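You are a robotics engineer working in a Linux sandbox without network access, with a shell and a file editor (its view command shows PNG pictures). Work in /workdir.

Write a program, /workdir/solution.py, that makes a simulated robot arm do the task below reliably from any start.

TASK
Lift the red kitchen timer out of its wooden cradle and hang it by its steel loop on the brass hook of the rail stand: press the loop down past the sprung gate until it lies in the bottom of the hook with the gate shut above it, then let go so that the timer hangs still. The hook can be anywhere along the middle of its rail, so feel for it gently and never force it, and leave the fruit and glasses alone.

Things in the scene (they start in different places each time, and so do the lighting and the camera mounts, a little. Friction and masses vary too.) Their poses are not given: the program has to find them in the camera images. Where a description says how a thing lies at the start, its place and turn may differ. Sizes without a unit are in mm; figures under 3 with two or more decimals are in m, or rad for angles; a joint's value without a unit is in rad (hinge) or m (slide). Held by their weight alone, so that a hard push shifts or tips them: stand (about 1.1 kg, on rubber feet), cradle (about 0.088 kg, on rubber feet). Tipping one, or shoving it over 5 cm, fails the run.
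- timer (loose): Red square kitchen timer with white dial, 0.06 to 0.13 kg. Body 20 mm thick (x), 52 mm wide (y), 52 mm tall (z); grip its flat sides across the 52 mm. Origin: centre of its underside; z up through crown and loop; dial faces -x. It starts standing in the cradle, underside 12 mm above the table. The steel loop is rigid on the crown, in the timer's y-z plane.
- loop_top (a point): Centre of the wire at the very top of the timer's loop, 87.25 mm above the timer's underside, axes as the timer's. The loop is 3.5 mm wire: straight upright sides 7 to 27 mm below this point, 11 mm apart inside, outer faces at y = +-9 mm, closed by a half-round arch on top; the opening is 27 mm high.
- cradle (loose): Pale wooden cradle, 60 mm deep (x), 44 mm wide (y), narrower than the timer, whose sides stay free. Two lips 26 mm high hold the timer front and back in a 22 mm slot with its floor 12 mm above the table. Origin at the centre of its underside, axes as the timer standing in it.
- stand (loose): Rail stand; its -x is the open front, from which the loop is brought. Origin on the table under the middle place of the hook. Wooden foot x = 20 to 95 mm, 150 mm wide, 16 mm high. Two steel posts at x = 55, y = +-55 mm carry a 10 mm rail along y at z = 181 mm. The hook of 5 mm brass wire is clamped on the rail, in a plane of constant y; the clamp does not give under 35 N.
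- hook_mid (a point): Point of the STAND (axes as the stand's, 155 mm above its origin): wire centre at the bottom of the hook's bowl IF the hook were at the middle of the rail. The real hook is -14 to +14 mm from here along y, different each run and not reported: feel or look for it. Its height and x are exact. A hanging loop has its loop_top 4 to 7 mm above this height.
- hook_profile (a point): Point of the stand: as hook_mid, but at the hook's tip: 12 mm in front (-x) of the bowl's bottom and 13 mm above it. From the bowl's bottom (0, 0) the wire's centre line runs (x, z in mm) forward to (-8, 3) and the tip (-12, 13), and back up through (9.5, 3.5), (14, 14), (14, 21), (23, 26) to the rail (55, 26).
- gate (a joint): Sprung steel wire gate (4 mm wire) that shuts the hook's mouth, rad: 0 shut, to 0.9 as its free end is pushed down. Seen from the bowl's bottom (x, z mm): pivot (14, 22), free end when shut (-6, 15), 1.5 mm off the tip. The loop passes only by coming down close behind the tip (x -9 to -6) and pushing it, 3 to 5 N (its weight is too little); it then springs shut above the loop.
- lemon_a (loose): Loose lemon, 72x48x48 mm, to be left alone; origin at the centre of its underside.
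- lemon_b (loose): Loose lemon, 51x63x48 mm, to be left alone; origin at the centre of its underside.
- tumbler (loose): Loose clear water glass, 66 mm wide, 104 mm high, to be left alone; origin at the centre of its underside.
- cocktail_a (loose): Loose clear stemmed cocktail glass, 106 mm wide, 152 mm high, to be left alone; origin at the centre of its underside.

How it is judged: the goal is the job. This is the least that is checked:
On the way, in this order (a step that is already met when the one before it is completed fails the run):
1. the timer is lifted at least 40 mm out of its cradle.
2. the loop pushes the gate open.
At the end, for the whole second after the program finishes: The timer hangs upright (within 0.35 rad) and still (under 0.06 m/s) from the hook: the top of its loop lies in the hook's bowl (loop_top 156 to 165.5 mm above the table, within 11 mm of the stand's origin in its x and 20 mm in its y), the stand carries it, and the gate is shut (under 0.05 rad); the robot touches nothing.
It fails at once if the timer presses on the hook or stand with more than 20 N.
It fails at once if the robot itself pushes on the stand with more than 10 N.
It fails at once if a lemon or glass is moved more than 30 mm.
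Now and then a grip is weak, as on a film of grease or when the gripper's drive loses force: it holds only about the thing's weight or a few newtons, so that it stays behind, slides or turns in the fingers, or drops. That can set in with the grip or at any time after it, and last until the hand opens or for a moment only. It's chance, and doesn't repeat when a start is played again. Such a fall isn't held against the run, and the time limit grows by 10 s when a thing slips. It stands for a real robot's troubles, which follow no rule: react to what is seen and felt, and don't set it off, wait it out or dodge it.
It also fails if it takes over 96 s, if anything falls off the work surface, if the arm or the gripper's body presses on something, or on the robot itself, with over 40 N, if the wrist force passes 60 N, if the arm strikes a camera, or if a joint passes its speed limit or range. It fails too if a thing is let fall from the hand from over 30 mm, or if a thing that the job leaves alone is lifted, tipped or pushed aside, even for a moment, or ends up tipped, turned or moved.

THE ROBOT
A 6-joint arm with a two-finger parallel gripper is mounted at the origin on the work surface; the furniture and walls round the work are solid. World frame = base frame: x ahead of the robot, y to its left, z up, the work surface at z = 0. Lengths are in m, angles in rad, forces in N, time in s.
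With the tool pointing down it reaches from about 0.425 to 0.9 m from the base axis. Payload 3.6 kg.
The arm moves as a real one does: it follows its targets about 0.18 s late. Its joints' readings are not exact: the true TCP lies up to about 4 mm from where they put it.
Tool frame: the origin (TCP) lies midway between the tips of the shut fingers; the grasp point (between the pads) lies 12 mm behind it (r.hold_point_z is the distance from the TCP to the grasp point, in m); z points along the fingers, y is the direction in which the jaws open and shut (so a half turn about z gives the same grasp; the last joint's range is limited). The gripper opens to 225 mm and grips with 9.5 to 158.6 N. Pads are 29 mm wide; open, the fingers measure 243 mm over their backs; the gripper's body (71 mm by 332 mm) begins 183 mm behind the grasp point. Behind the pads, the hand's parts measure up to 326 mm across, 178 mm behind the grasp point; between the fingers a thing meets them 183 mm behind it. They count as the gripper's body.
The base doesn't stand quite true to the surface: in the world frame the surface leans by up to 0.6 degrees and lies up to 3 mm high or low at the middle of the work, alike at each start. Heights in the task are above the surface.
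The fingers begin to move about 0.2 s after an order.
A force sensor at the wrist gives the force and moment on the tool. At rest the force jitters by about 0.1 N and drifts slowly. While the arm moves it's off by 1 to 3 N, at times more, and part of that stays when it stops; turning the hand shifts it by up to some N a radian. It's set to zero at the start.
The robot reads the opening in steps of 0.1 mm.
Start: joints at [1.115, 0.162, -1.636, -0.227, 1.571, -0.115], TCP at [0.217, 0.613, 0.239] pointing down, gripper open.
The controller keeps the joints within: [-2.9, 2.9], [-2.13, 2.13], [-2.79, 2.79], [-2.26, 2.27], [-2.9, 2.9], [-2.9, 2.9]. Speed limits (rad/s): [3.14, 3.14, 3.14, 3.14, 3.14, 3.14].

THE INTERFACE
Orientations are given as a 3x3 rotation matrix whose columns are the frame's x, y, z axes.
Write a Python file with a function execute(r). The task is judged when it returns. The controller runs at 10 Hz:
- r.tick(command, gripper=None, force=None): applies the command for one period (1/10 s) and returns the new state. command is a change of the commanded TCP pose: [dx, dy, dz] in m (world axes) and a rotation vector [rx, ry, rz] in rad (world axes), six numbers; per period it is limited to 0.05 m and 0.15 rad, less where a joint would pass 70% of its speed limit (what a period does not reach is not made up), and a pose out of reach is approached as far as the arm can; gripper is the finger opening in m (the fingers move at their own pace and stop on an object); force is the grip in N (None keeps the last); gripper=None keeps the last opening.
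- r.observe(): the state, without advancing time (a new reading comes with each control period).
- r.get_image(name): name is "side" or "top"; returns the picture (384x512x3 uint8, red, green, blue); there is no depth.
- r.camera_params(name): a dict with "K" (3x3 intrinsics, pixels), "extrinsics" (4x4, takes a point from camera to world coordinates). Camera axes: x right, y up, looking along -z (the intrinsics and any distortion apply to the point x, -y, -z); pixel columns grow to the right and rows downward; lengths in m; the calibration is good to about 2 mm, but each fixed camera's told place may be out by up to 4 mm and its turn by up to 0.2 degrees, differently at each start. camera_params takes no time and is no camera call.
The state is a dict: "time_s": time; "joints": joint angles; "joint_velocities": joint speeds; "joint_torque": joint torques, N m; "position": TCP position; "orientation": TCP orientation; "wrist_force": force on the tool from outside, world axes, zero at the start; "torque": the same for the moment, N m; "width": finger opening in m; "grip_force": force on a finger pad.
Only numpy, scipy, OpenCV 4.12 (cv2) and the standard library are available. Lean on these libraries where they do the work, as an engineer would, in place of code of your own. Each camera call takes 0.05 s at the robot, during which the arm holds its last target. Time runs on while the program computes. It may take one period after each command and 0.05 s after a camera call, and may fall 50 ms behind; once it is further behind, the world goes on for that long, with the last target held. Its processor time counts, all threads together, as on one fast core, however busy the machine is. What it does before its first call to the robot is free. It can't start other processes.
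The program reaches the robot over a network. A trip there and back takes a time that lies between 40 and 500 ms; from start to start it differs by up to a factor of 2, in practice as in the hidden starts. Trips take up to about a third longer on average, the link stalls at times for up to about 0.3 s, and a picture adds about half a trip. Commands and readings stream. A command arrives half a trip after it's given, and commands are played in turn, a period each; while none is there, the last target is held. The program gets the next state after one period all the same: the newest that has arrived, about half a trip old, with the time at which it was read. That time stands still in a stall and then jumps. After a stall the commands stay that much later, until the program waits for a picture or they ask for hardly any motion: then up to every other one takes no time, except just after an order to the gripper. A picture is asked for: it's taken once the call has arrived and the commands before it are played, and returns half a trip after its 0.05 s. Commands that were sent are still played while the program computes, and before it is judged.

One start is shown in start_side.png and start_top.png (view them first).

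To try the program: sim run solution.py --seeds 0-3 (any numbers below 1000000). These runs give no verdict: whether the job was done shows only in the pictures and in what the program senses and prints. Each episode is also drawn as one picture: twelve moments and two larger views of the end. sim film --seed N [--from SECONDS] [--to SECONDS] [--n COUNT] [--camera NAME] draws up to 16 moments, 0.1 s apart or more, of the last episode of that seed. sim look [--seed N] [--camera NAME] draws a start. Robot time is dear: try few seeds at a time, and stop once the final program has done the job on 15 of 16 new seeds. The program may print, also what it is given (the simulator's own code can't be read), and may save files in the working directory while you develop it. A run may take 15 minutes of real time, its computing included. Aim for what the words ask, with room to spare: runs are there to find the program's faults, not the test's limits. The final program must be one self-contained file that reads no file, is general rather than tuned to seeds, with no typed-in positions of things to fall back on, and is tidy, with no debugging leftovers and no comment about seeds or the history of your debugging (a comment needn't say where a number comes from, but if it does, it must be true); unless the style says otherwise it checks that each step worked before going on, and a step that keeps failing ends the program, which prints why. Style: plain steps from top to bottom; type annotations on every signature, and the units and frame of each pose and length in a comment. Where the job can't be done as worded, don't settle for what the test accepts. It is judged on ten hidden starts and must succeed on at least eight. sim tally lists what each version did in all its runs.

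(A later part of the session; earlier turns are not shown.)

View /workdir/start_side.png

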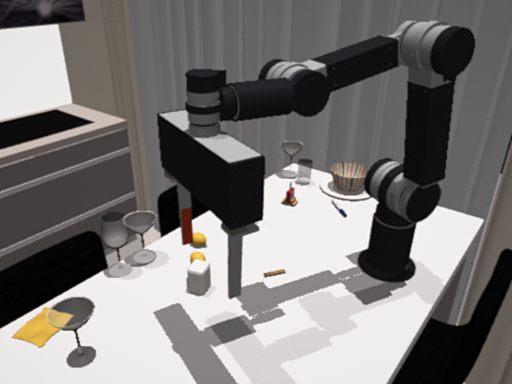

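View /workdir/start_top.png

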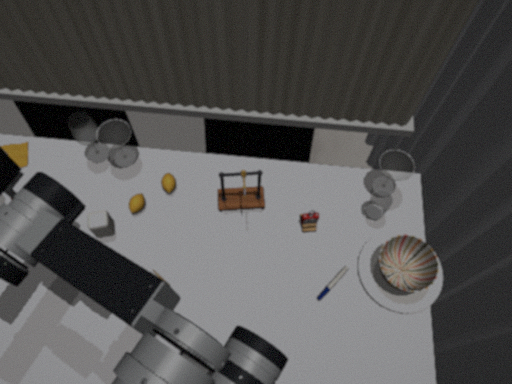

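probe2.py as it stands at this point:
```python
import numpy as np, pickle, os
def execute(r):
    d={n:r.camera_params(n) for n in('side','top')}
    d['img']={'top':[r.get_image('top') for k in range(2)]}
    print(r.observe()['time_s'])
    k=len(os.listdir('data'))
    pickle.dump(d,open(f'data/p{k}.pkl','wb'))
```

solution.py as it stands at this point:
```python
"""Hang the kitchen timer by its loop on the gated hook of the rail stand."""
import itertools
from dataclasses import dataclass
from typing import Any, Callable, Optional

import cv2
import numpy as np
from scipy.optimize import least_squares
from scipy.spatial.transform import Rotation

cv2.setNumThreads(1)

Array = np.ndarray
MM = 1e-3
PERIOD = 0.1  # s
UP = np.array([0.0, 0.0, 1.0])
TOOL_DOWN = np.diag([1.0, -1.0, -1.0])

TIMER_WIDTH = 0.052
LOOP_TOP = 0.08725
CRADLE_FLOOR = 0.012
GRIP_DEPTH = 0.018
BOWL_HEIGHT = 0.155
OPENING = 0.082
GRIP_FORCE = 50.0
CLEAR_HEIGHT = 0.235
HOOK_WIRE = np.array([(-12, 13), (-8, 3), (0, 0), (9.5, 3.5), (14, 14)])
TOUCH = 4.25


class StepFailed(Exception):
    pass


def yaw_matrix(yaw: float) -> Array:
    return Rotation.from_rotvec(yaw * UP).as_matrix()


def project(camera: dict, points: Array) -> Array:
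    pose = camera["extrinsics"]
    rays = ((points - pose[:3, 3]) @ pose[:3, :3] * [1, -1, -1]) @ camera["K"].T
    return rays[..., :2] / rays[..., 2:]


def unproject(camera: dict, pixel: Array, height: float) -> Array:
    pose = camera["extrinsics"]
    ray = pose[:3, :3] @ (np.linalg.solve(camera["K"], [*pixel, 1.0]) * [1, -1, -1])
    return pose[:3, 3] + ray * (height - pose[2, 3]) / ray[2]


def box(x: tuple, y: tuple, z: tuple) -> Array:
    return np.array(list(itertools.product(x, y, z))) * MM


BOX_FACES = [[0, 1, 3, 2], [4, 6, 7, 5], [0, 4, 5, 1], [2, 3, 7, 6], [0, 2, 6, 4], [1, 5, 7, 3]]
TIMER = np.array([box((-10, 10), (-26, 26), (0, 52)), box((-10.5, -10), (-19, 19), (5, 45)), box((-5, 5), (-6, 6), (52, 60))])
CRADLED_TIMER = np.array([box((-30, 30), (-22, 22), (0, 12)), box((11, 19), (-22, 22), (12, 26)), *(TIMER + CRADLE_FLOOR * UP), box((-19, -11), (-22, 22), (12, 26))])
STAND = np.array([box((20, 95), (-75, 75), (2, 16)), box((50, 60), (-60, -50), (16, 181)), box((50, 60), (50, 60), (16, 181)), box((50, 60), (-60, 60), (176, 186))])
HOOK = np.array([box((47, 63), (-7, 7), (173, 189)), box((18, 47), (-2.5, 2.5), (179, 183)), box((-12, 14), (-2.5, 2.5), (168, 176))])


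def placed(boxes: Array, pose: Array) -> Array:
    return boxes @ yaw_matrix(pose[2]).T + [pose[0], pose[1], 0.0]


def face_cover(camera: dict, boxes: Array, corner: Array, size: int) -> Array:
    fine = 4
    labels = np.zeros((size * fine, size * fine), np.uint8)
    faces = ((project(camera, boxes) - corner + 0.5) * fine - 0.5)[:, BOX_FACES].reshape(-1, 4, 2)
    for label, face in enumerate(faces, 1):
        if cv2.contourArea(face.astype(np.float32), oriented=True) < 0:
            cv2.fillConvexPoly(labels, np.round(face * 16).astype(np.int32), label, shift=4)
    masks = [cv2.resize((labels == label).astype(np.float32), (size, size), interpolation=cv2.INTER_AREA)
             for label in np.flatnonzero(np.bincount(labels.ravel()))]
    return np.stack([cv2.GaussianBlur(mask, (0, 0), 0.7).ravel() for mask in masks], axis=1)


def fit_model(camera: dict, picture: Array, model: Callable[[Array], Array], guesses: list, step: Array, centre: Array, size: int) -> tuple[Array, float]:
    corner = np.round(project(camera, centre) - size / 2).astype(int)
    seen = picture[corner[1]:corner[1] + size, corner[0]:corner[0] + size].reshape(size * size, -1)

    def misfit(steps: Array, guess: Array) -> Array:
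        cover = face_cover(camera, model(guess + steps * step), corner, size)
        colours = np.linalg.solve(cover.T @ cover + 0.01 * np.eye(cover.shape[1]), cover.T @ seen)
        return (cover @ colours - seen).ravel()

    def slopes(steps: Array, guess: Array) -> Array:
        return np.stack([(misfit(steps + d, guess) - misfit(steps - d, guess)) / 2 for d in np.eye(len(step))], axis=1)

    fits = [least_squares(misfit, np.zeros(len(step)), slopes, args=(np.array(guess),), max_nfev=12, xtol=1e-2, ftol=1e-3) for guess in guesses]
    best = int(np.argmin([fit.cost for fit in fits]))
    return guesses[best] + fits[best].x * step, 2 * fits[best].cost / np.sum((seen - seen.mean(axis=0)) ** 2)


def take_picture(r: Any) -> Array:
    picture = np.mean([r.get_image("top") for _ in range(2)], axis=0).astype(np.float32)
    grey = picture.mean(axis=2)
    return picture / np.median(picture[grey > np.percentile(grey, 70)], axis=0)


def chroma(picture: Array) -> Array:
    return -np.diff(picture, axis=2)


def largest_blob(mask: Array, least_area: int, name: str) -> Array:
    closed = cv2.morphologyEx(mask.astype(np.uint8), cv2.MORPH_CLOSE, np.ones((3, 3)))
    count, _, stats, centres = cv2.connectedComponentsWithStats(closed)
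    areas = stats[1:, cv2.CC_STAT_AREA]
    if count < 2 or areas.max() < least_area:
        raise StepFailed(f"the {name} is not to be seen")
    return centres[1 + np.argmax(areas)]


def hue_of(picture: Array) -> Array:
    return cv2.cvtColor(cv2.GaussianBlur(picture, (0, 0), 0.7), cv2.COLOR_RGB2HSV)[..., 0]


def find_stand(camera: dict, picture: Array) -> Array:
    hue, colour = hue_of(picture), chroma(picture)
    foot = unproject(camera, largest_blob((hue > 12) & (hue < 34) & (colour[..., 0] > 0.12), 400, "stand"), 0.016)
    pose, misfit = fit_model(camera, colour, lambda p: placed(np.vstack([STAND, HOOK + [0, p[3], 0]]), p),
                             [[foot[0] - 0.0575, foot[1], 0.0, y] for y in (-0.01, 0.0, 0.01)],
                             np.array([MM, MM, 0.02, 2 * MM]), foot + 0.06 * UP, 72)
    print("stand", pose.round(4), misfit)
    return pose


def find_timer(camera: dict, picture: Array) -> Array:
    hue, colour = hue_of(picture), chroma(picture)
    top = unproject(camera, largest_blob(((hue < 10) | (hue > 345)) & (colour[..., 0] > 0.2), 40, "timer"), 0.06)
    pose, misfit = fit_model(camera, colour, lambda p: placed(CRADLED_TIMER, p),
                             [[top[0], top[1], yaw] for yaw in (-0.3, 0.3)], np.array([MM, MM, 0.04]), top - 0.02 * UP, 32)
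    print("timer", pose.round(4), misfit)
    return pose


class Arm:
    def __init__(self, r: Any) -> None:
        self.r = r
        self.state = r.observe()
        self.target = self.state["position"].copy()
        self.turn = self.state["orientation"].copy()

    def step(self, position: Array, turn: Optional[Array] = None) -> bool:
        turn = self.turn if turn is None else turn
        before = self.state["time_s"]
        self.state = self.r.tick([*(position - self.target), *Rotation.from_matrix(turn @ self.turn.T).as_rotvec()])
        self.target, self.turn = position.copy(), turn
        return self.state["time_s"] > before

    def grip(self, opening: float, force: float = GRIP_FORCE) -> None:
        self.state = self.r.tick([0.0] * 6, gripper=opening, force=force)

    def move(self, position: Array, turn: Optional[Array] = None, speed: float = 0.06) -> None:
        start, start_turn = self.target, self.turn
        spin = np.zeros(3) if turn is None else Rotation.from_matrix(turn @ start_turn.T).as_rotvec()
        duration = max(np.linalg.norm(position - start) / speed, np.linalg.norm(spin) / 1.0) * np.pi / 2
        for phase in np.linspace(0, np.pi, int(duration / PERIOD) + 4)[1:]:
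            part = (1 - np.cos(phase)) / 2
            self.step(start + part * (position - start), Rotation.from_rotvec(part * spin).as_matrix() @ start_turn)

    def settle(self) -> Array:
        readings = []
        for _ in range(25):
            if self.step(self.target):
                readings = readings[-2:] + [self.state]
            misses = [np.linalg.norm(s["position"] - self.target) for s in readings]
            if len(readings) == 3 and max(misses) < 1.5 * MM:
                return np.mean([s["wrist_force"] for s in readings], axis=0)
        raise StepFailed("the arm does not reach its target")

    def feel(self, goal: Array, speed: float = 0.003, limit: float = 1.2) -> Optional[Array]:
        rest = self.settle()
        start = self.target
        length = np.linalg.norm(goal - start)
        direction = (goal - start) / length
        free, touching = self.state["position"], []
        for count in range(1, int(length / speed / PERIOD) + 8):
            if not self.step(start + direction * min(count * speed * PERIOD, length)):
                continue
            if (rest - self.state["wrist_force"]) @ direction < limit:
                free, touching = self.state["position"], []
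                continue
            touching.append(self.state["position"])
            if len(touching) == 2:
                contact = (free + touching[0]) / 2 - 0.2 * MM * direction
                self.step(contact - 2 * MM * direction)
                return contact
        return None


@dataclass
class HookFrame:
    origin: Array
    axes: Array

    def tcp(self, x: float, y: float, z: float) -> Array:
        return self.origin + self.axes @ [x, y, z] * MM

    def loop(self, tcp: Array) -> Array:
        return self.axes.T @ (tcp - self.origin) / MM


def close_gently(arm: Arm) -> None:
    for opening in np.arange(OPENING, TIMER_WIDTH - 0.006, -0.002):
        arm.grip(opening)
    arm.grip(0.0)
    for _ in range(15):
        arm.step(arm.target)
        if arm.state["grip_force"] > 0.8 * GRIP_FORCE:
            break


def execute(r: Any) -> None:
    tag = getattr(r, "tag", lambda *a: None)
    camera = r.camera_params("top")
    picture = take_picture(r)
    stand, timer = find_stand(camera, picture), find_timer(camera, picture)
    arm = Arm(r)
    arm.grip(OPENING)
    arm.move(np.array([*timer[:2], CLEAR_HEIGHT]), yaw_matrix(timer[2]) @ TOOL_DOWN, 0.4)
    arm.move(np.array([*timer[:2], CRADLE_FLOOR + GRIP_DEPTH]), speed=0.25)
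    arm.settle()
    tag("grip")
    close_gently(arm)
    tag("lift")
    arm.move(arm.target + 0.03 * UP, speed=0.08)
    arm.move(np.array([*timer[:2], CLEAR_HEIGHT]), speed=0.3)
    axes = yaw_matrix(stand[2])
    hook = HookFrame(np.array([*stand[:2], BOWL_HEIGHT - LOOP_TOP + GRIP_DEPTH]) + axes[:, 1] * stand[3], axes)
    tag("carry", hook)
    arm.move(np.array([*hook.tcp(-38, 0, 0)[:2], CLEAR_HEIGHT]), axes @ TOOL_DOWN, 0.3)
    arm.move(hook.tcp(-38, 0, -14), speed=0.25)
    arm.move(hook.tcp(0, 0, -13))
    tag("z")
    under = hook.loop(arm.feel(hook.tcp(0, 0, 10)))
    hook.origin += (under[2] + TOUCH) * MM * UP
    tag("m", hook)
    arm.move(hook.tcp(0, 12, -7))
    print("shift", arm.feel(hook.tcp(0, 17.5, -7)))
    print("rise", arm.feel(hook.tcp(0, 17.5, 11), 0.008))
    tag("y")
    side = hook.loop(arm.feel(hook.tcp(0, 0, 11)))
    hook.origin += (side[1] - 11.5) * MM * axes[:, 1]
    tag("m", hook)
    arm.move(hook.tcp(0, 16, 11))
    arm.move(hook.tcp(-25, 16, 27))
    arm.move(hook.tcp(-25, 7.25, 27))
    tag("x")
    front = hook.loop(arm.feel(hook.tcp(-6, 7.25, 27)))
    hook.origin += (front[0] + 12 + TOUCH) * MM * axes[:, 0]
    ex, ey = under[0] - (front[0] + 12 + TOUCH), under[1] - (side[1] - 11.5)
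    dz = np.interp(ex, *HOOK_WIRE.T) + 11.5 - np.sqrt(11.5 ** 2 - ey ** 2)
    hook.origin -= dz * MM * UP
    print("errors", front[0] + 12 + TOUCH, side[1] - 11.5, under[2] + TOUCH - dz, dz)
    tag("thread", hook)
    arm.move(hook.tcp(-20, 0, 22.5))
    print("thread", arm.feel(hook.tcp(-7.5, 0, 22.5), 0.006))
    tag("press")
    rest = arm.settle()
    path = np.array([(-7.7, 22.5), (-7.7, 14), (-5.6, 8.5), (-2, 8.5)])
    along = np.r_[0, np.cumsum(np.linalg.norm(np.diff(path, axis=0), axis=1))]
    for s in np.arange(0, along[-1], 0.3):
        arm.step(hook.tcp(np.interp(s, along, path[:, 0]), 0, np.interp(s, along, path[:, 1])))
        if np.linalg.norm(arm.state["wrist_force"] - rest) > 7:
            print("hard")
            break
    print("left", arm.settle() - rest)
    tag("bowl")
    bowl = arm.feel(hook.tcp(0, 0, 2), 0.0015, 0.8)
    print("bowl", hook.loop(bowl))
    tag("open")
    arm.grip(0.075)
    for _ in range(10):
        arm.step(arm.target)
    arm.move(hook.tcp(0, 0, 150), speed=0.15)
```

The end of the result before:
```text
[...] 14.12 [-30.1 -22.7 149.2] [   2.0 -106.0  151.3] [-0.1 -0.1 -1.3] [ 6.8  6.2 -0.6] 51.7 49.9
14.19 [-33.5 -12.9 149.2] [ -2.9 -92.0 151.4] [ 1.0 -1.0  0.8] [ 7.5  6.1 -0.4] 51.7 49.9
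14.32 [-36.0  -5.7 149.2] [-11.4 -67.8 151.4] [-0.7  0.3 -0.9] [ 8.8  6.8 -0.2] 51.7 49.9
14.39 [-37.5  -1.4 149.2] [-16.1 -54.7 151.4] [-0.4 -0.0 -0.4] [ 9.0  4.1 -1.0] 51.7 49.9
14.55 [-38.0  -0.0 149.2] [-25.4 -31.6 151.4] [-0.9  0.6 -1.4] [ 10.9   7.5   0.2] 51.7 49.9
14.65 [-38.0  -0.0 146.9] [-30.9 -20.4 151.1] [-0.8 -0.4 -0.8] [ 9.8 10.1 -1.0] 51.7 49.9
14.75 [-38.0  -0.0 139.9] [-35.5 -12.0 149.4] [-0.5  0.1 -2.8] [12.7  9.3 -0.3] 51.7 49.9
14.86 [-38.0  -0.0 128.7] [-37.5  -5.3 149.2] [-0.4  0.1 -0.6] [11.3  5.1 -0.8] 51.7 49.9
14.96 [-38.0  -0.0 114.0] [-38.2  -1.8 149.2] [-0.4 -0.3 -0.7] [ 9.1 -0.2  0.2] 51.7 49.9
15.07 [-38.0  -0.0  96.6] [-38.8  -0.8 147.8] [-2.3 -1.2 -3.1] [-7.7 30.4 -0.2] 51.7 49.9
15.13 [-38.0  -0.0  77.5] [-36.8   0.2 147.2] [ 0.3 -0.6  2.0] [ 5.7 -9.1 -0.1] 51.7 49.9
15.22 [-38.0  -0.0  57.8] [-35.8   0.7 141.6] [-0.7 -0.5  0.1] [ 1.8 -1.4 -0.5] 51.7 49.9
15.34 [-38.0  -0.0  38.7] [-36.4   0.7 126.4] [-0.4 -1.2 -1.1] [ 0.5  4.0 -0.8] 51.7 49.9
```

```bash
cd /workdir; cat > kin.py <<'E'
import pickle,numpy as np
from scipy.optimize import least_squares
from solution import unproject
np.set_printoptions(precision=3,suppress=True)
S=[s for k in (11,12,13,14,15) for s in pickle.load(open(f'data/r{k}.pkl','rb'))[0][::3]]
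q=np.array([s['joints'] for s in S]);P=np.array([s['position'] for s in S])
print(q.min(0),q.max(0))
r=P[:,0]*np.cos(q[:,0])+P[:,1]*np.sin(q[:,0]);t=-P[:,0]*np.sin(q[:,0])+P[:,1]*np.cos(q[:,0]);print('lateral',t.mean(),t.std())
a=q[:,1];b=q[:,1]-q[:,2]
def f(p,a,b): return np.r_[p[0]+p[2]*np.sin(a)+p[3]*np.sin(b+p[4]), p[1]+p[2]*np.cos(a)+p[3]*np.cos(b+p[4])]
o=least_squares(lambda p:f(p,a,b)-np.r_[r,P[:,2]],[.2,-.1,.4,.4,0]);print(o.x,o.fun.std())
for rr in(.3,.33,.36,.4,.45):
  for z in(.01,.09,.25):
    s=least_squares(lambda x:f(o.x,x[0],x[0]-x[1])-[rr,z],[0,-2]).x;print(rr,z,s,np.pi/2-s[0]+s[1])
d=pickle.load(open('data/p0.pkl','rb'))
for n,u in dict(cocktail=(81,356),wine=(119,274),coupe=(140,261),box=(194,290),peg=(268,272),pen1=(324,204),pen2=(338,216),edge1=(472,216),edge2=(400,383),cloth=(40,330),far=(0,325),plate=(330,197)).items(): print(n,unproject(d['side'],u,0))
E
python3 kin.py
```

```text
[-0.552 -0.423 -2.534 -0.936  1.569 -0.44 ] [ 1.115  0.459 -1.579 -0.145  1.572  0.417]
lateral 0.07472320659772584 0.0001710485511507981
[ 0.241 -0.106  0.429  0.346  0.002] 0.0006034048426509984
0.3 0.01 [-0.282 -2.879] -1.0261064062353746
0.3 0.09 [-0.626 -2.649] -0.45184460475905297
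0.3 0.25 [-0.726 -2.193] 0.10346277086947486
0.33 0.01 [-0.162 -2.826] -1.0934963357431509
0.33 0.09 [-0.5   -2.618] -0.5474129091241831
0.33 0.25 [-0.64  -2.174] 0.036431821016114085
0.36 0.01 [-0.07  -2.764] -1.1231351091452435
0.36 0.09 [-0.387 -2.577] -0.6195769159805102
0.36 0.25 [-0.556 -2.149] -0.022474217027348864
0.4 0.01 [ 0.028 -2.672] -1.129066965912984
0.4 0.09 [-0.255 -2.51 ] -0.6846096536960893
0.4 0.25 [-0.446 -2.105] -0.08798014911601593
0.45 0.01 [ 0.128 -2.549] -1.106710626618813
0.45 0.09 [-0.114 -2.411] -0.7268479376325847
0.45 0.25 [-0.314 -2.034] -0.14914061301044756
cocktail [0.448 0.837 0.   ]
wine [0.65  0.558 0.   ]
coupe [0.65 0.47 0.  ]
box [ 0.392  0.478 -0.   ]
peg [0.258 0.273 0.   ]
pen1 [ 0.333 -0.247  0.   ]
pen2 [ 0.239 -0.187  0.   ]
edge1 [-0.189 -0.478  0.   ]
edge2 [-0.236  0.451  0.   ]
cloth [ 0.622  0.848 -0.   ]
far [0.734 0.903 0.   ]
plate [ 0.343 -0.319  0.   ]
```

```bash
cd /workdir; cat > solution.py <<'E'
"""Hang the kitchen timer by its loop on the gated hook of the rail stand.

The top camera gives the timer and the stand to about 10 mm. The hand takes the timer from
above, finds the hook with three light touches of the loop (side, underside, tip), threads
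the loop over the tip, presses it past the gate, lowers it into the bowl and lets go.

Frames
  world: the robot's base; x ahead, y left, z up; m.
  hook:  where the top of the held loop is, seen from the wire's centre at the bottom of the
         bowl; axes as the stand's (x to the back, y along the rail, z up); mm.
Angles are in rad, forces in N, speeds in m/s.
"""
import itertools
from dataclasses import dataclass
from typing import Any, Callable, Iterator, Optional

import cv2
import numpy as np
from scipy.optimize import least_squares
from scipy.spatial.transform import Rotation

cv2.setNumThreads(1)

Array = np.ndarray
MM = 1e-3  # m
PERIOD = 0.1  # s
UP = np.array([0.0, 0.0, 1.0])  # world
TOOL_DOWN = np.diag([1.0, -1.0, -1.0])  # world; fingers down, jaws along y
TRIES = 3

# The timer, the cradle and the stand; m.
TIMER_WIDTH = 0.052
TIMER_THICKNESS = 0.020
LOOP_TOP = 0.08725  # above the timer's underside
CRADLE_FLOOR = 0.012  # above the table
FOOT_HEIGHT = 0.016  # above the table
BOWL_HEIGHT = 0.155  # above the table

# The hand; m.
PAD_HALF_WIDTH = 0.0145
OPEN = 0.092
SHUT = 0.044  # short of the hook's wire, should the timer be lost
GRIP_HEIGHT = 0.018  # TCP above the underside of an upright timer
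FLAT_GRIP_HEIGHT = 0.009  # TCP above what a fallen timer lies on
TRAVEL_HEIGHT = 0.25  # TCP, world z; the held timer clears the stand and the glasses
FIRM, LIGHT = 50.0, 10.0  # grip, N

# Places of the loop; hook frame, mm.
WIRE_GAP = 4.25  # between the centres of the loop's wire and the hook's when they touch
SIDE_GAP = 11.5  # y when the loop's outer side touches the hook
FINGER_GAP = 23.5  # y when a finger touches the hook
UPRIGHT_Y = 7.25  # y when an upright of the loop faces the tip
TIP_X = -12.0
FRONT_X = -38.0  # the timer can go up and down here, clear of the tip
BELOW_Z = -13.0  # the loop can pass under the bowl here
THREAD_Z = 22.5  # the tip faces the middle of the loop's opening
PRESS_PATH = [(-8.0, 0.0, 14.5), (-6.0, 0.0, 7.5)]  # down the inside of the hook's front
NOTCH = (-8.5, 0.0, 17.0)  # resting on the shut gate, behind the tip
INSIDE = (-1.0, 0.0, 9.5)  # free, between the shut gate and the bowl


class StepFailed(Exception):
    """A step did not have the effect it should; the message says why."""


def yaw_matrix(yaw: float) -> Array:
    """Turn about the vertical."""
    return Rotation.from_rotvec(yaw * UP).as_matrix()


def at_height(point: Array, height: float) -> Array:
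    """The point with its z replaced (world, m)."""
    return np.array([point[0], point[1], height])


# ---------------------------------------------------------------- seeing

def box(x: tuple, y: tuple, z: tuple) -> Array:
    """Corners (m) of a box given by its extents (mm), both in the thing's own frame."""
    return np.array(list(itertools.product(x, y, z))) * MM


# Rough shapes, each in its thing's own frame, listed from back to front as the camera sees them.
BOX_FACES = [[0, 1, 3, 2], [4, 6, 7, 5], [0, 4, 5, 1], [2, 3, 7, 6], [0, 2, 6, 4], [1, 5, 7, 3]]
TIMER = np.array([box((-10, 10), (-26, 26), (0, 52)), box((-10.5, -10), (-19, 19), (5, 45)),
                  box((-5, 5), (-6, 6), (52, 60))])
CRADLED_TIMER = np.array([box((-30, 30), (-22, 22), (0, 12)), box((11, 19), (-22, 22), (12, 26)),
                          *(TIMER + CRADLE_FLOOR * UP), box((-19, -11), (-22, 22), (12, 26))])
FLAT_TIMER = np.array([box((-26, 26), (-26, 26), (0, 20)), box((-18, 18), (-18, 18), (20, 20.5))])
FLAT_LOOP = np.array([(x, y, 10) for x in range(40, 58, 3) for y in (-7, 7)]) * MM  # points on its wire
STAND = np.array([box((20, 95), (-75, 75), (2, 16)), box((50, 60), (-60, -50), (16, 181)),
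                  box((50, 60), (50, 60), (16, 181)), box((50, 60), (-60, 60), (176, 186))])
HOOK = np.array([box((47, 63), (-7, 7), (173, 189)), box((18, 47), (-2.5, 2.5), (179, 183)),
                 box((-12, 14), (-2.5, 2.5), (168, 176))])


@dataclass
class TimerPose:
    place: Array  # world, m: the point under the middle of the body, on whatever bears it
    yaw: float  # world: of the timer's x axis or, if it lies flat, of the way its loop points
    flat: bool = False


def placed(points: Array, pose: Array) -> Array:
    """Points of a thing's own frame in the world (m); pose starts with its x, y (world, m) and yaw."""
    return points @ yaw_matrix(pose[2]).T + at_height(pose, 0.0)


def project(camera: dict, points: Array) -> Array:
    """Pixels (column, row) of points (world, m)."""
    pose = camera["extrinsics"]
    rays = ((points - pose[:3, 3]) @ pose[:3, :3] * [1, -1, -1]) @ camera["K"].T
    return rays[..., :2] / rays[..., 2:]


def unproject(camera: dict, pixel: Array, height: float) -> Array:
    """The point (world, m) that a pixel shows at a height (world z, m)."""
    pose = camera["extrinsics"]
    ray = pose[:3, :3] @ (np.linalg.solve(camera["K"], [*pixel, 1.0]) * [1, -1, -1])
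    return pose[:3, 3] + ray * (height - pose[2, 3]) / ray[2]


def take_picture(r: Any, name: str, shots: int) -> Array:
    """The mean of some shots, scaled so that the white table is 1 in each colour."""
    picture = np.mean([r.get_image(name) for _ in range(shots)], axis=0).astype(np.float32)
    grey = picture.mean(axis=2)
    return picture / np.median(picture[grey >= np.percentile(grey, 70)], axis=0)


def chroma(picture: Array) -> Array:
    """Red minus green, and green minus blue: nought on the table and in its shadows."""
    return -np.diff(picture, axis=2)


def redness(picture: Array) -> Array:
    """High on the timer's case; nought on wood, brass, lemons and greys."""
    colour = chroma(picture)
    return np.maximum(colour[..., 0] - 2 * np.abs(colour[..., 1]), 0)


def window(image: Array, pixel: Array, size: int) -> tuple[Array, Array]:
    """The square of size pixels about a pixel, and its top left pixel."""
    corner = np.clip(np.round(pixel - size / 2).astype(int), 0, np.array(image.shape[1::-1]) - size)
    return image[corner[1]:corner[1] + size, corner[0]:corner[0] + size], corner


def face_cover(camera: dict, boxes: Array, corner: Array, size: int) -> Array:
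    """How much of each pixel of a window (rows) the background and each visible face (columns) cover."""
    fine = 4
    labels = np.zeros((size * fine, size * fine), np.uint8)
    faces = ((project(camera, boxes) - corner + 0.5) * fine - 0.5)[:, BOX_FACES].reshape(-1, 4, 2)
    for label, face in enumerate(faces, 1):
        if cv2.contourArea(face.astype(np.float32), oriented=True) < 0:
            cv2.fillConvexPoly(labels, np.round(face * 16).astype(np.int32), label, shift=4)
    masks = [cv2.resize((labels == label).astype(np.float32), (size, size), interpolation=cv2.INTER_AREA)
             for label in np.flatnonzero(np.bincount(labels.ravel()))]
    return np.stack([cv2.GaussianBlur(mask, (0, 0), 0.7).ravel() for mask in masks], axis=1)


def fit_model(camera: dict, image: Array, centre: Array, size: int, model: Callable[[Array], Array],
              guesses: list, step: list) -> tuple[Array, float]:
    """Fit boxes with one free colour a face to the window of size pixels about centre (world, m).

    model gives the boxes (world, m) for a pose; step is a just visible change of each of the
    pose's numbers. Returns the best pose and the share of the window's variance it leaves over.
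    """
    seen, corner = window(image, project(camera, centre), size)
    seen = seen.reshape(size * size, -1)

    def misfit(steps: Array, guess: Array) -> Array:
        cover = face_cover(camera, model(guess + steps * step), corner, size)
        colours = np.linalg.solve(cover.T @ cover + 0.01 * np.eye(cover.shape[1]), cover.T @ seen)
        return (cover @ colours - seen).ravel()

    def slopes(steps: Array, guess: Array) -> Array:
        return np.stack([misfit(steps + d, guess) - misfit(steps - d, guess) for d in np.eye(len(step))], axis=1) / 2

    fits = [least_squares(misfit, np.zeros(len(step)), slopes, args=(np.array(guess),),
                          max_nfev=12, xtol=1e-2, ftol=1e-3) for guess in guesses]
    best = int(np.argmin([fit.cost for fit in fits]))
    return guesses[best] + fits[best].x * step, 2 * fits[best].cost / np.sum((seen - seen.mean(axis=0)) ** 2)


def find_stand(camera: dict, picture: Array) -> Array:
    """The stand's x, y (world, m) and yaw, and the hook's y (stand's frame, m)."""
    colour = chroma(picture)
    hue = cv2.cvtColor(cv2.GaussianBlur(picture, (0, 0), 0.7), cv2.COLOR_RGB2HSV)[..., 0]  # degrees
    brown = ((hue > 12) & (hue < 34) & (colour[..., 0] > 0.1)).astype(np.uint8)
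    _, _, stats, centres = cv2.connectedComponentsWithStats(cv2.morphologyEx(brown, cv2.MORPH_CLOSE, np.ones((3, 3))))
    areas = stats[1:, cv2.CC_STAT_AREA]
    if areas.max(initial=0) < 300:
        raise StepFailed("the stand's foot is not to be seen")
    foot = unproject(camera, centres[1 + np.argmax(areas)], FOOT_HEIGHT)  # world, m
    pose, _ = fit_model(camera, colour, foot + 0.06 * UP, 72,
                        lambda p: placed(np.vstack([STAND, HOOK + [0, p[3], 0]]), p),
                        [[foot[0] - STAND[0, :, 0].mean(), foot[1], 0.0, y] for y in (-0.01, 0.0, 0.01)],
                        [MM, MM, 0.02, 2 * MM])
    pose[3] = np.clip(pose[3], -0.014, 0.014)
    return pose


def find_red_spot(picture: Array) -> Array:
    """The pixel in the middle of the reddest patch."""
    red = redness(picture)
    _, peak, _, pixel = cv2.minMaxLoc(cv2.GaussianBlur(red, (0, 0), 5))
    if peak < 0.04:
        raise StepFailed("the timer is not to be seen")
    patch, corner = window(red, np.array(pixel), 36)
    return corner + np.argwhere(patch > 0.35 * patch.max()).mean(axis=0)[::-1]


def find_cradled_timer(camera: dict, picture: Array) -> TimerPose:
    """The timer as it stands in its cradle."""
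    top = unproject(camera, find_red_spot(picture), CRADLE_FLOOR + TIMER_WIDTH)  # world, m
    pose, _ = fit_model(camera, chroma(picture), top - 0.025 * UP, 32, lambda p: placed(CRADLED_TIMER, p),
                        [[top[0], top[1], yaw] for yaw in (-0.3, 0.3)], [MM, MM, 0.04])
    return TimerPose(at_height(pose, CRADLE_FLOOR), pose[2])


def find_lost_timer(camera: dict, picture: Array, first_picture: Array, cradled: TimerPose) -> TimerPose:
    """The timer after it left the hand: still in the cradle, upright on the table, or flat."""
    spot, red = find_red_spot(picture), redness(picture)
    top, middle = unproject(camera, spot, TIMER_WIDTH), unproject(camera, spot, TIMER_THICKNESS)  # world, m
    floor = CRADLE_FLOOR if np.linalg.norm((top - cradled.place)[:2]) < 0.03 else 0.0  # world z, m
    upright, upright_misfit = fit_model(camera, red, middle, 40, lambda p: placed(TIMER + floor * UP, p),
                                        [[top[0], top[1], yaw] for yaw in (-1.2, -0.4, 0.4, 1.2)], [MM, MM, 0.04])
    flat, flat_misfit = fit_model(camera, red, middle, 40, lambda p: placed(FLAT_TIMER, p),
                                  [[middle[0], middle[1], yaw] for yaw in (-0.5, 0.0, 0.5)], [MM, MM, 0.04])
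    if upright_misfit < flat_misfit:
        return TimerPose(at_height(upright, floor), upright[2])

    # The loop sticks out from the side of the square body where the picture has changed most.
    change = cv2.GaussianBlur(np.abs(picture - first_picture).sum(axis=2), (0, 0), 0.7)
    yaws = flat[2] + np.arange(4) * np.pi / 2
    pixels = np.array([project(camera, placed(FLAT_LOOP, [*flat[:2], yaw])) for yaw in yaws], np.float32)
    along_loop = cv2.remap(change, pixels, None, cv2.INTER_LINEAR)
    return TimerPose(at_height(flat, 0.0), yaws[np.argmax(np.percentile(along_loop, 25, axis=1))], flat=True)


# ---------------------------------------------------------------- moving and feeling

class Arm:
    """Commands the TCP by its pose in the world (m), and watches over the grip."""

    def __init__(self, r: Any) -> None:
        self.r = r
        self.state = r.observe()
        self.home, self.home_turn = self.state["position"].copy(), self.state["orientation"].copy()
        self.target, self.turn = self.home, self.home_turn
        self.holding = False

    def step(self, position: Array, turn: Optional[Array] = None, **gripper: float) -> bool:
        """Command a pose for one period; True if a new reading has come."""
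        turn = self.turn if turn is None else turn
        before = self.state["time_s"]
        spin = Rotation.from_matrix(turn @ self.turn.T).as_rotvec()
        self.state = self.r.tick([*(position - self.target), *spin], **gripper)
        self.target, self.turn = position, turn
        if self.holding and self.state["width"] < TIMER_WIDTH - 0.004:
            self.holding = False
            raise StepFailed("the timer slipped out of the fingers")
        return self.state["time_s"] > before

    def move(self, position: Array, turn: Optional[Array] = None, speed: float = 0.07) -> None:
        """Go straight through free space, starting and stopping smoothly; speed is the peak."""
        start, start_turn = self.target, self.turn
        spin = np.zeros(3) if turn is None else Rotation.from_matrix(turn @ start_turn.T).as_rotvec()
        duration = np.pi / 2 * max(np.linalg.norm(position - start) / speed, np.linalg.norm(spin) / 1.1)  # s
        for phase in np.linspace(0, np.pi, int(duration / PERIOD) + 4)[1:]:
            part = (1 - np.cos(phase)) / 2
            self.step(start + part * (position - start), Rotation.from_rotvec(part * spin).as_matrix() @ start_turn)

    def settle(self) -> Array:
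        """Wait for the arm to arrive; returns the wrist force there (world)."""
        readings = []
        for _ in range(25):
            if self.step(self.target):
                readings = readings[-2:] + [self.state]
            miss = max((np.linalg.norm(s["position"] - self.target) for s in readings), default=np.inf)  # m
            if len(readings) == 3 and miss < 1.5 * MM:
                break
        if miss > 6 * MM:
            raise StepFailed("the arm does not reach its target")
        return np.mean([s["wrist_force"] for s in readings], axis=0)

    def creep(self, path: list, speed: float) -> Iterator[dict]:
        """Follow points (world, m) at a steady speed, yielding each new reading until the arm is there."""
        for start, goal in itertools.pairwise([self.target, *path]):
            count = int(np.linalg.norm(goal - start) / speed / PERIOD) + 1
            for position in np.linspace(start, goal, count + 1)[1:]:
                if self.step(position):
                    yield self.state
        for _ in range(10):
            if self.step(self.target):
                yield self.state
            if np.linalg.norm(self.state["position"] - self.target) < MM:
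                break

    def feel(self, goal: Array, speed: float = 0.004, force: float = 1.2, back: float = 0.002) -> Optional[Array]:
        """Creep towards goal until something pushes back, then draw back (m) from there.

        Returns the TCP at first touch (world, m), or None if the way was free. A touch needs
        two readings in a row, because a joint that breaks loose jolts the sensor for one.
        """
        rest = self.settle()
        direction = (goal - self.target) / np.linalg.norm(goal - self.target)
        free, touch = self.state["position"], None
        for state in self.creep([goal], speed):
            if np.linalg.norm(state["wrist_force"] - rest) < force:
                free, touch = state["position"], None
            elif touch is None:
                touch = (free + state["position"]) / 2
            else:
                self.step(touch - back * direction)
                return touch
        return None

    def open_hand(self) -> None:
        """Open the fingers and wait until they are well clear of the timer."""
        self.holding = False
        self.step(self.target, gripper=OPEN, force=FIRM)
        for _ in range(25):
            if self.state["width"] > TIMER_WIDTH + 0.008:
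                return
            self.step(self.target)
        raise StepFailed("the fingers do not open")

    def close_hand(self) -> None:
        """Grip the timer across its width, anew if the grip has no force."""
        for _ in range(TRIES):
            self.step(self.target, gripper=SHUT, force=FIRM)
            for _ in range(18):
                self.step(self.target)
                if self.state["grip_force"] > 0.7 * FIRM and abs(self.state["width"] - TIMER_WIDTH) < 0.003:
                    self.holding = True
                    return
            missed = self.state["width"] < TIMER_WIDTH - 0.004
            self.open_hand()
            if missed:
                break
        raise StepFailed("the fingers get no firm hold on the timer's sides")


class Hook:
    """The hook frame: first as the camera has it, then as the touches correct it."""

    def __init__(self, stand: Array) -> None:
        self.stand = stand  # as find_stand gives it
        self.axes = yaw_matrix(stand[2])  # world
        self.bowl = placed(np.array([0.0, stand[3], BOWL_HEIGHT]), stand)  # world, m, as seen
        self.shift = np.zeros(3)  # of the felt frame from the seen one; stand's axes, mm
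        self.side_known = False

    def tcp(self, x: float, y: float, z: float) -> Array:
        """The TCP (world, m) that puts the loop at a place (hook frame, mm)."""
        return self.bowl - (LOOP_TOP - GRIP_HEIGHT) * UP + self.axes @ (self.shift + [x, y, z]) * MM

    def loop(self, tcp: Array) -> Array:
        """The loop's place (hook frame, mm) for a TCP (world, m)."""
        return self.axes.T @ (tcp - self.tcp(0, 0, 0)) / MM


# ---------------------------------------------------------------- getting the timer in hand

def plan_grip(timer: TimerPose, hook: Hook) -> tuple[Array, Array]:
    """The TCP (world, m) and orientation that grip the timer from above, clear of the stand."""
    outward = np.arctan2(timer.place[1], timer.place[0])
    yaw = outward + (timer.yaw - outward + np.pi / 2) % np.pi - np.pi / 2
    height = timer.place[2] + (FLAT_GRIP_HEIGHT if timer.flat else GRIP_HEIGHT)  # world z, m

    # The patches that the closing fingers sweep: first in the hand's frame, then in the stand's; m.
    sweep = np.array([(x, side * y, 0) for x in np.linspace(-0.018, 0.018, 10)
                      for y in np.linspace(0.024, 0.058, 10) for side in (-1, 1)])
    x, y, _ = ((placed(sweep, [*timer.place[:2], yaw]) - at_height(hook.stand, 0.0)) @ hook.axes).T
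    under_rail = (abs(x - 0.055) < 0.007) & (abs(y) < 0.062)
    under_hook = (x > -0.015) & (x < 0.055) & (abs(y - hook.stand[3]) < 0.003)
    if np.any(under_rail | under_hook):
        raise StepFailed("the timer lies where the stand is in the fingers' way")
    if np.any((x > 0.015) & (x < 0.1) & (abs(y) < 0.08)):
        height = max(height, FOOT_HEIGHT + FLAT_GRIP_HEIGHT)
    return at_height(timer.place, height), yaw_matrix(yaw) @ TOOL_DOWN


def pick_up(arm: Arm, hook: Hook, grip: Array, turn: Array) -> None:
    """Grip the timer with the TCP at grip (world, m) and lift it free."""
    arm.step(arm.target, gripper=OPEN)
    arm.move(at_height(grip, TRAVEL_HEIGHT), turn, 0.45)
    arm.move(grip, speed=0.28)
    arm.settle()
    arm.close_hand()
    arm.move(grip + 0.04 * UP, speed=0.1)
    x, y, z = hook.loop(arm.target)
    if -80 < x < 50 and abs(y) < 80:  # it had fallen under the hook
        arm.move(hook.tcp(-80, y, z), speed=0.15)


def set_down(arm: Arm, place: Array) -> float:
    """Let the timer go on the table, expected with the TCP at place (world, m).

    Returns the height of the TCP at which it was met (world z, m). The grip is eased first,
    so that the timer slides in the fingers before it presses hard.
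    """
    arm.step(arm.target, force=LIGHT)
    arm.move(place + 0.012 * UP, speed=0.2)
    touch = arm.feel(place - 0.010 * UP, speed=0.008, force=1.5, back=0.0)
    arm.open_hand()
    return place[2] if touch is None else touch[2]


def stand_upright(arm: Arm, timer: TimerPose, grip: Array) -> None:
    """Turn a flat timer, picked up with the TCP at grip (world, m), into an upright one in the hand.

    It is laid on the free table by the hand's start, gripped with the hand leaning an eighth
    of a turn one way, stood up with it leaning the other way, and gripped again from above.
    """
    spot = 0.85 * arm.home  # world, m
    turn = yaw_matrix(np.arctan2(spot[1], spot[0]) - np.pi / 2) @ TOOL_DOWN
    loopward = turn @ arm.turn.T @ yaw_matrix(timer.yaw)[:, 0]  # world
    lean = Rotation.from_rotvec(np.pi / 4 * np.cross(UP, loopward)).as_matrix()
    arm.move(at_height(arm.target, TRAVEL_HEIGHT), speed=0.35)
    arm.move(at_height(spot, TRAVEL_HEIGHT), turn, 0.5)
    table = at_height(spot, set_down(arm, at_height(spot, grip[2])) - grip[2])  # world, m

    height = 0.007 + PAD_HALF_WIDTH * np.sin(np.pi / 4)  # m; keeps the pads' corners off the table
    arm.move(table + (height + 0.01) * UP, lean @ turn)
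    arm.move(table + height * UP)
    arm.settle()
    arm.close_hand()
    arm.move(table + 0.05 * UP, speed=0.1)
    arm.move(arm.target, lean.T @ turn)
    set_down(arm, table + TIMER_WIDTH / 2 * UP)

    standing = table + (height - TIMER_THICKNESS / 2) * loopward  # world, m
    arm.move(standing + (GRIP_HEIGHT + 0.01) * UP, turn)
    arm.move(standing + GRIP_HEIGHT * UP)
    arm.settle()
    arm.close_hand()


def regrip_on_table(arm: Arm, hook: Hook) -> None:
    """Stand a timer that has shifted in the fingers in front of the stand, and grip it afresh."""
    _, y, z = hook.loop(arm.target)
    arm.move(hook.tcp(FRONT_X, y, z))
    place = at_height(arm.target, GRIP_HEIGHT)  # world, m
    set_down(arm, place)
    arm.move(place)
    arm.settle()
    arm.close_hand()


# ---------------------------------------------------------------- hanging it

def carry_under_hook(arm: Arm, hook: Hook) -> None:
    """Bring the loop under the bowl from the front, with the hook between the fingers."""
    hook.shift *= [0, hook.side_known, 0]  # x and z depend on how the timer sits in the hand
    front, turn = hook.tcp(FRONT_X, 0, BELOW_Z), hook.axes @ TOOL_DOWN  # world, m
    if np.linalg.norm((front - arm.target)[:2]) > 0.06:
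        arm.move(at_height(arm.target, TRAVEL_HEIGHT), speed=0.3)
        arm.move(at_height(front, TRAVEL_HEIGHT), turn, 0.35)
        arm.move(front + 0.03 * UP, speed=0.25)
    arm.move(front, turn, 0.12)
    arm.move(hook.tcp(0, 0, BELOW_Z))


def feel_side(arm: Arm, hook: Hook) -> None:
    """Find the hook's y: raise the loop beside it, and touch it with the loop's outer side."""
    room = (SIDE_GAP + FINGER_GAP) / 2  # hook y, mm: the hook is midway between loop and finger
    beside_z = 12.0  # hook z, mm: the loop's uprights are level with the bowl
    arm.move(hook.tcp(0, 10, BELOW_Z))
    finger = arm.feel(hook.tcp(0, room, BELOW_Z), speed=0.003)
    if finger is not None:
        room += hook.loop(finger)[1] - FINGER_GAP
    for y in (room, room + 8, room + 16):  # further out each time the loop's arch meets the hook
        arm.move(hook.tcp(0, y, BELOW_Z))
        if arm.feel(hook.tcp(0, y, beside_z), speed=0.006) is None:
            break
    else:
        raise StepFailed("the loop finds no room beside the hook")
    touch = arm.feel(hook.tcp(0, y - 15, beside_z))
    if touch is None:
        raise StepFailed("the loop's side did not meet the hook")
    hook.shift[1] += hook.loop(touch)[1] - SIDE_GAP
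    arm.move(hook.tcp(0, SIDE_GAP + 4, beside_z))
    arm.move(hook.tcp(0, SIDE_GAP + 4, BELOW_Z))
    arm.move(hook.tcp(0, 0, BELOW_Z))


def feel_underside(arm: Arm, hook: Hook) -> None:
    """Find the hook's z: touch the bowl from below with the top of the loop."""
    touch = arm.feel(hook.tcp(0, 0, 10 - WIRE_GAP))
    if touch is None:
        raise StepFailed("the loop's top did not meet the hook")
    hook.shift[2] += hook.loop(touch)[2] + WIRE_GAP
    hook.side_known = True
    arm.move(hook.tcp(0, 0, -10))


def feel_tip(arm: Arm, hook: Hook) -> None:
    """Find the hook's x: touch its tip from the front with an upright of the loop."""
    start_x, level_z = -29.0, 27.0  # hook frame, mm
    arm.move(hook.tcp(start_x, 0, -10))
    arm.move(hook.tcp(start_x, UPRIGHT_Y, level_z))
    touch = arm.feel(hook.tcp(-4, UPRIGHT_Y, level_z))
    if touch is None:
        raise StepFailed("the loop's upright did not meet the hook's tip")
    error = hook.loop(touch)[0] - (TIP_X - WIRE_GAP)  # hook x, mm
    hook.shift[0] += error
    hook.shift[2] -= error ** 2 / 32  # the underside was felt that far from the round bowl's lowest point
    arm.move(hook.tcp(TIP_X - 8, UPRIGHT_Y, level_z))


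def thread_loop(arm: Arm, hook: Hook) -> None:
    """Pass the loop's opening over the tip, to above the gate's free end."""
    arm.move(hook.tcp(TIP_X - 8, 0, THREAD_Z))
    if arm.feel(hook.tcp(-7.5, 0, THREAD_Z), speed=0.006) is not None:
        raise StepFailed("the loop caught on the hook's tip")


def press_down(arm: Arm, hook: Hook, rest: Array) -> float:
    """Press down until the gate gives way; returns the most it pushed back. rest is the idle wrist force."""
    peak, last = 0.0, 0.0
    for state in arm.creep([hook.tcp(*point) for point in PRESS_PATH], 0.003):
        push = np.linalg.norm(state["wrist_force"] - rest)
        peak = max(peak, min(push, last))
        snapped = peak > 1.5 and max(push, last) < 0.8 and hook.loop(state["position"])[2] < 15
        if snapped or push > 6:
            break
        last = push
    return peak


def regrip_on_gate(arm: Arm, hook: Hook, rest: Array) -> None:
    """Let a timer that slid in the fingers hang on the shut gate, and grip it afresh."""
    arm.move(hook.tcp(-6.5, 0, INSIDE[2] + 1))
    arm.settle()
    for state in arm.creep([hook.tcp(-7, 0, 20)], 0.003):
        if (state["wrist_force"] - rest)[2] < 0.4:
            break
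    arm.open_hand()
    arm.move(hook.tcp(*NOTCH))
    arm.settle()
    arm.close_hand()


def pass_gate(arm: Arm, hook: Hook) -> None:
    """Press the loop past the gate: it has passed when, having been resisted, it is free inside the hook."""
    rest = arm.settle()
    for _ in range(TRIES):
        peak = press_down(arm, hook, rest)
        if peak < 0.8:
            break
        arm.move(hook.tcp(*INSIDE), speed=0.015)
        # A timer that slides on the gate leaves its weight there; only a firm push rules that out.
        if np.linalg.norm(arm.settle() - rest) < (1.0 if peak > 2.3 else 0.5):
            return
        print("the loop is still on the gate: gripping afresh")
        regrip_on_gate(arm, hook, rest)
    arm.move(hook.tcp(-7.5, 0, THREAD_Z), speed=0.015)
    raise StepFailed("the loop did not get past the gate")


def let_go_in_bowl(arm: Arm, hook: Hook) -> None:
    """Lower the loop until it touches the bowl, open the hand and lift it away."""
    if arm.feel(hook.tcp(0, 0, 1), speed=0.002, force=0.8, back=0.0) is None:
        print("the bowl was not felt, but the loop is behind the gate: letting go")
    arm.open_hand()
    arm.move(at_height(arm.target, TRAVEL_HEIGHT), speed=0.2)
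    arm.settle()


def check_hanging(r: Any, hook: Hook) -> None:
    """See in the side camera that the red case hangs under the hook."""
    body = hook.bowl + (WIRE_GAP * MM - LOOP_TOP + TIMER_WIDTH / 2) * UP  # world, m
    patch, _ = window(redness(take_picture(r, "side", 1)), project(r.camera_params("side"), body), 20)
    if np.count_nonzero(patch > 0.08) < 12:
        raise StepFailed("the timer is not to be seen under the hook")


def hang_timer(r: Any) -> None:
    """The job, begun again from wherever the timer is if a step on the way to the gate fails."""
    arm = Arm(r)
    camera = r.camera_params("top")
    first_picture = take_picture(r, "top", 2)
    hook = Hook(find_stand(camera, first_picture))
    timer = cradled = find_cradled_timer(camera, first_picture)

    for attempt in range(1, TRIES + 1):
        try:
            if arm.holding:
                regrip_on_table(arm, hook)
            else:
                if attempt > 1:
                    arm.move(at_height(arm.target, TRAVEL_HEIGHT), speed=0.35)
                    arm.move(arm.home, arm.home_turn, 0.55)
                    arm.settle()
                    timer = find_lost_timer(camera, take_picture(r, "top", 2), first_picture, cradled)
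                grip, turn = plan_grip(timer, hook)
                pick_up(arm, hook, grip, turn)
                if timer.flat:
                    stand_upright(arm, timer, grip)
            carry_under_hook(arm, hook)
            if not hook.side_known:
                feel_side(arm, hook)
            feel_underside(arm, hook)
            feel_tip(arm, hook)
            thread_loop(arm, hook)
            pass_gate(arm, hook)
            break
        except StepFailed as why:
            print(f"attempt {attempt} failed at {arm.state['time_s']:.1f} s: {why}")
    else:
        raise StepFailed(f"{TRIES} attempts failed")

    let_go_in_bowl(arm, hook)
    check_hanging(r, hook)


def execute(r: Any) -> None:
    """Do the job and say how it ended."""
    try:
        hang_timer(r)
        print("the timer hangs on the hook, behind the gate")
    except StepFailed as why:
        print(f"stopped: {why}")
E
cat > wrap.py <<'E'

_execute=execute
FAULT=None
def execute(r):
    import pickle,os,traceback,sys
    np.set_printoptions(precision=3,suppress=True)
    class P:
        def __init__(s): s.L=[];s.t='';s.h=None;s.c=r.observe()['position'].copy();s.im=[];s.hook=None;s.n=0;s.done=False
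        def tick(s,c,**k):
            s.n+=1
            if FAULT: k=FAULT(s,c,k)
            st=r.tick(c,**k); s.c=s.c+np.array(c[:3])
            h=(s.hook.tcp(0,0,0),s.hook.axes) if s.hook else None
            s.L.append(dict(st,cmd=s.c,tag=s.t,h=h)); return st
        def get_image(s,n):
            im=r.get_image(n); s.im.append((n,im)); return im
        def __getattr__(s,n): return getattr(r,n)
    p=P();G=globals()
    def wrap(name):
        f=G[name]
        def g(*a,**k):
            p.t=name;p.n=0
            for x in a:
                if isinstance(x,Hook): p.hook=x
            o=f(*a,**k)
            if name.startswith('find') or name=='press_down': print(name,o)
            if name=='feel_tip': print('shift',p.hook.shift)
            return o
        G[name]=g
    for n in 'find_stand find_cradled_timer find_lost_timer pick_up stand_upright regrip_on_table carry_under_hook feel_side feel_underside feel_tip thread_loop press_down regrip_on_gate let_go_in_bowl'.split(): wrap(n)
    ff=Arm.feel
    def feel(self,*a,**k):
        o=ff(self,*a,**k)
        if o is not None: print(' touch',p.t,p.hook.loop(o).round(1),'t=%.1f'%self.state['time_s'])
        return o
    Arm.feel=feel
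    try: _execute(p)
    except Exception: traceback.print_exc(file=sys.stdout)
    finally:
        k=len(os.listdir('data')); print('log',k)
        pickle.dump((p.L,p.im,{n:r.camera_params(n) for n in('top','side')}),open(f'data/r{k}.pkl','wb'))
E
cat > t4.py <<'E'
from solution import *
import pickle
np.set_printoptions(precision=4,suppress=True)
class R:
    def get_image(s,n): return d['img'][n][0]
for k in range(10):
    d=pickle.load(open(f'data/p{k}.pkl','rb'))
    T=take_picture(R(),'top',1);t=find_cradled_timer(d['top'],T);b=cv2.GaussianBlur(redness(T),(0,0),5);u=find_red_spot(T);m=b.max()
    cv2.circle(b,tuple(u.astype(int).tolist()),25,0,-1)
    print(t,m,b.max(),find_lost_timer(d['top'],T,T,t)); plan_grip(t,Hook(find_stand(d['top'],T)))
E
python3 t4.py; python3 --version; cat solution.py wrap.py > dev.py; sim run dev.py --seeds 5-8
```

```text
TimerPose(place=array([ 0.6598, -0.0578,  0.012 ]), yaw=np.float64(-0.015078512034889302), flat=False) 0.14242251 0.04337689 TimerPose(place=array([ 0.6587, -0.0577,  0.012 ]), yaw=np.float64(-0.012301026261131165), flat=False)
TimerPose(place=array([0.6109, 0.0648, 0.012 ]), yaw=np.float64(-0.4212978290544776), flat=False) 0.16397424 0.050298702 TimerPose(place=array([0.6109, 0.0656, 0.012 ]), yaw=np.float64(-0.4242949349327803), flat=False)
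TimerPose(place=array([ 0.6355, -0.2311,  0.012 ]), yaw=np.float64(-0.0545870173731188), flat=False) 0.13286409 0.039680053 TimerPose(place=array([ 0.6351, -0.2312,  0.012 ]), yaw=np.float64(-0.03202739415581024), flat=False)
TimerPose(place=array([ 0.5519, -0.0912,  0.012 ]), yaw=np.float64(0.09159413446194214), flat=False) 0.1313321 0.040130816 TimerPose(place=array([ 0.5512, -0.0913,  0.012 ]), yaw=np.float64(0.11896219330765534), flat=False)
TimerPose(place=array([0.5923, 0.153 , 0.012 ]), yaw=np.float64(-0.27737776707397216), flat=False) 0.11220847 0.041324418 TimerPose(place=array([0.5917, 0.1534, 0.012 ]), yaw=np.float64(-0.2951981586508222), flat=False)
TimerPose(place=array([ 0.5288, -0.1532,  0.012 ]), yaw=np.float64(-0.12035046071253802), flat=False) 0.16170089 0.04524511 TimerPose(place=array([ 0.5285, -0.1534,  0.012 ]), yaw=np.float64(-0.1258390644132933), flat=False)
TimerPose(place=array([0.459 , 0.2074, 0.012 ]), yaw=np.float64(-0.06977287029388324), flat=False) 0.16671439 0.041149676 TimerPose(place=array([0.4586, 0.2077, 0.012 ]), yaw=np.float64(-0.0725549526425579), flat=False)
TimerPose(place=array([ 0.5065, -0.0787,  0.012 ]), yaw=np.float64(-0.1270438427334606), flat=False) 0.12308147 0.046246644 TimerPose(place=array([ 0.5063, -0.0788,  0.012 ]), yaw=np.float64(-0.12316156980201659), flat=False)
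TimerPose(place=array([0.4579, 0.0495, 0.012 ]), yaw=np.float64(-0.21433997284205936), flat=False) 0.15835093 0.036928296 TimerPose(place=array([0.4577, 0.05  , 0.012 ]), yaw=np.float64(-0.2574086615596767), flat=False)
TimerPose(place=array([ 0.4823, -0.117 ,  0.012 ]), yaw=np.float64(0.12946867728239636), flat=False) 0.13132823 0.038493726 TimerPose(place=array([ 0.4822, -0.1171,  0.012 ]), yaw=np.float64(0.130154051606433), flat=False)
Python 3.13.15
seed 5: ran (53.98 s, 0.71 s of it while the program computed)
  peaks (forces smoothed over 0.04 s; joint_speed as a share of its limit): {'wrist_N': 6.65, 'joint_speed': 0.26}
  printed:
    find_stand [ 0.481 -0.03  -0.223 -0.009]
    find_cradled_timer TimerPose(place=array([0.459, 0.207, 0.012]), yaw=np.float64(-0.07203806963179965), flat=False)
     touch feel_side [ 0.7 15.3 13.1] t=23.6
     touch feel_underside [ 0.   0.4 -4.7] t=28.7
     touch feel_tip [-12.6   7.8  27.5] t=36.4
    shift [ 3.681  3.765 -0.901]
    press_down 3.0742503478912013
     touch let_go_in_bowl [-0.4  0.2  6. ] t=49.5
    the timer hangs on the hook, behind the gate
    log 16
seed 6: ran (89.66 s, 0.66 s of it while the program computed)
  peaks (forces smoothed over 0.04 s; joint_speed as a share of its limit): {'wrist_N': 22.93, 'joint_speed': 0.29}
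  printed:
    find_stand [ 0.534  0.062  0.229 -0.013]
    find_cradled_timer TimerPose(place=array([ 0.507, -0.079,  0.012]), yaw=np.float64(-0.1261915311923404), flat=False)
     touch feel_side [ 0.3 14.2 13. ] t=24.8
     touch feel_underside [ 0.2  0.4 -1.9] t=31.1
     touch feel_tip [-18.5   7.7  27.3] t=37.6
    shift [-2.284  2.663  2.208]
     touch thread_loop [-13.8  -0.2  22.9] t=41.2
    attempt 1 failed at 41.2 s: the loop caught on the hook's tip
     touch regrip_on_table [-37.7   0.2 -68.8] t=46.2
     touch feel_underside [ 0.1  0.2 -1.1] t=54.9
     touch feel_tip [-20.3   7.6  27.3] t=60.9
    shift [-4.018  2.663  2.671]
     touch thread_loop [-14.1  -0.3  22.9] t=64.4
    attempt 2 failed at 64.4 s: the loop caught on the hook's tip
     touch regrip_on_table [-37.6  -0.1 -69. ] t=69.3
     touch feel_underside [ 0.2  0.3 -1.6] t=79.3
     touch feel_tip [-22.9   7.7  27.3] t=84.5
    shift [-6.688  2.663  1.293]
     touch thread_loop [-13.8  -0.1  22.9] t=88.0
    attempt 3 failed at 88.0 s: the loop caught on the hook's tip
    stopped: 3 attempts failed
    log 19
seed 7: ran (55.3 s, 0.62 s of it while the program computed)
  peaks (forces smoothed over 0.04 s; joint_speed as a share of its limit): {'wrist_N': 9.35, 'joint_speed': 0.3}
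  printed:
    find_stand [ 0.473  0.034 -0.093  0.012]
    find_cradled_timer TimerPose(place=array([ 0.529, -0.153,  0.012]), yaw=np.float64(-0.12297482415588812), flat=False)
     touch feel_side [ 1.3 13.7 13.6] t=24.7
     touch feel_underside [ 0.1  0.1 -2.3] t=30.3
     touch feel_tip [-19.1   7.7  27.5] t=36.2
    shift [-2.877  2.225  1.718]
    press_down 3.631762572858894
     touch let_go_in_bowl [-0.1  0.4  4.2] t=50.9
    the timer hangs on the hook, behind the gate
    log 17
seed 8: ran (58.38 s, 0.84 s of it while the program computed)
  peaks (forces smoothed over 0.04 s; joint_speed as a share of its limit): {'wrist_N': 5.89, 'joint_speed': 0.32}
  printed:
    find_stand [ 0.511 -0.243  0.215  0.012]
    find_cradled_timer TimerPose(place=array([0.458, 0.05 , 0.012]), yaw=np.float64(-0.21737258820567779), flat=False)
     touch feel_side [ 0.1 12.5 12.4] t=25.7
     touch feel_underside [ 0.2  0.3 -4.7] t=30.9
     touch feel_tip [-12.    7.6  27.4] t=38.9
    shift [ 4.281  0.976 -1.01 ]
    press_down 3.5243571842680055
     touch let_go_in_bowl [-0.2  0.1  4.6] t=53.5
    the timer hangs on the hook, behind the gate
    log 18
seed 5 drawn, picture: /workdir/pics/film_20_5.png
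seed 6 drawn, picture: /workdir/pics/film_20_6.png
seed 7 drawn, picture: /workdir/pics/film_20_7.png
seed 8 drawn, picture: /workdir/pics/film_20_8.png
4 run
```

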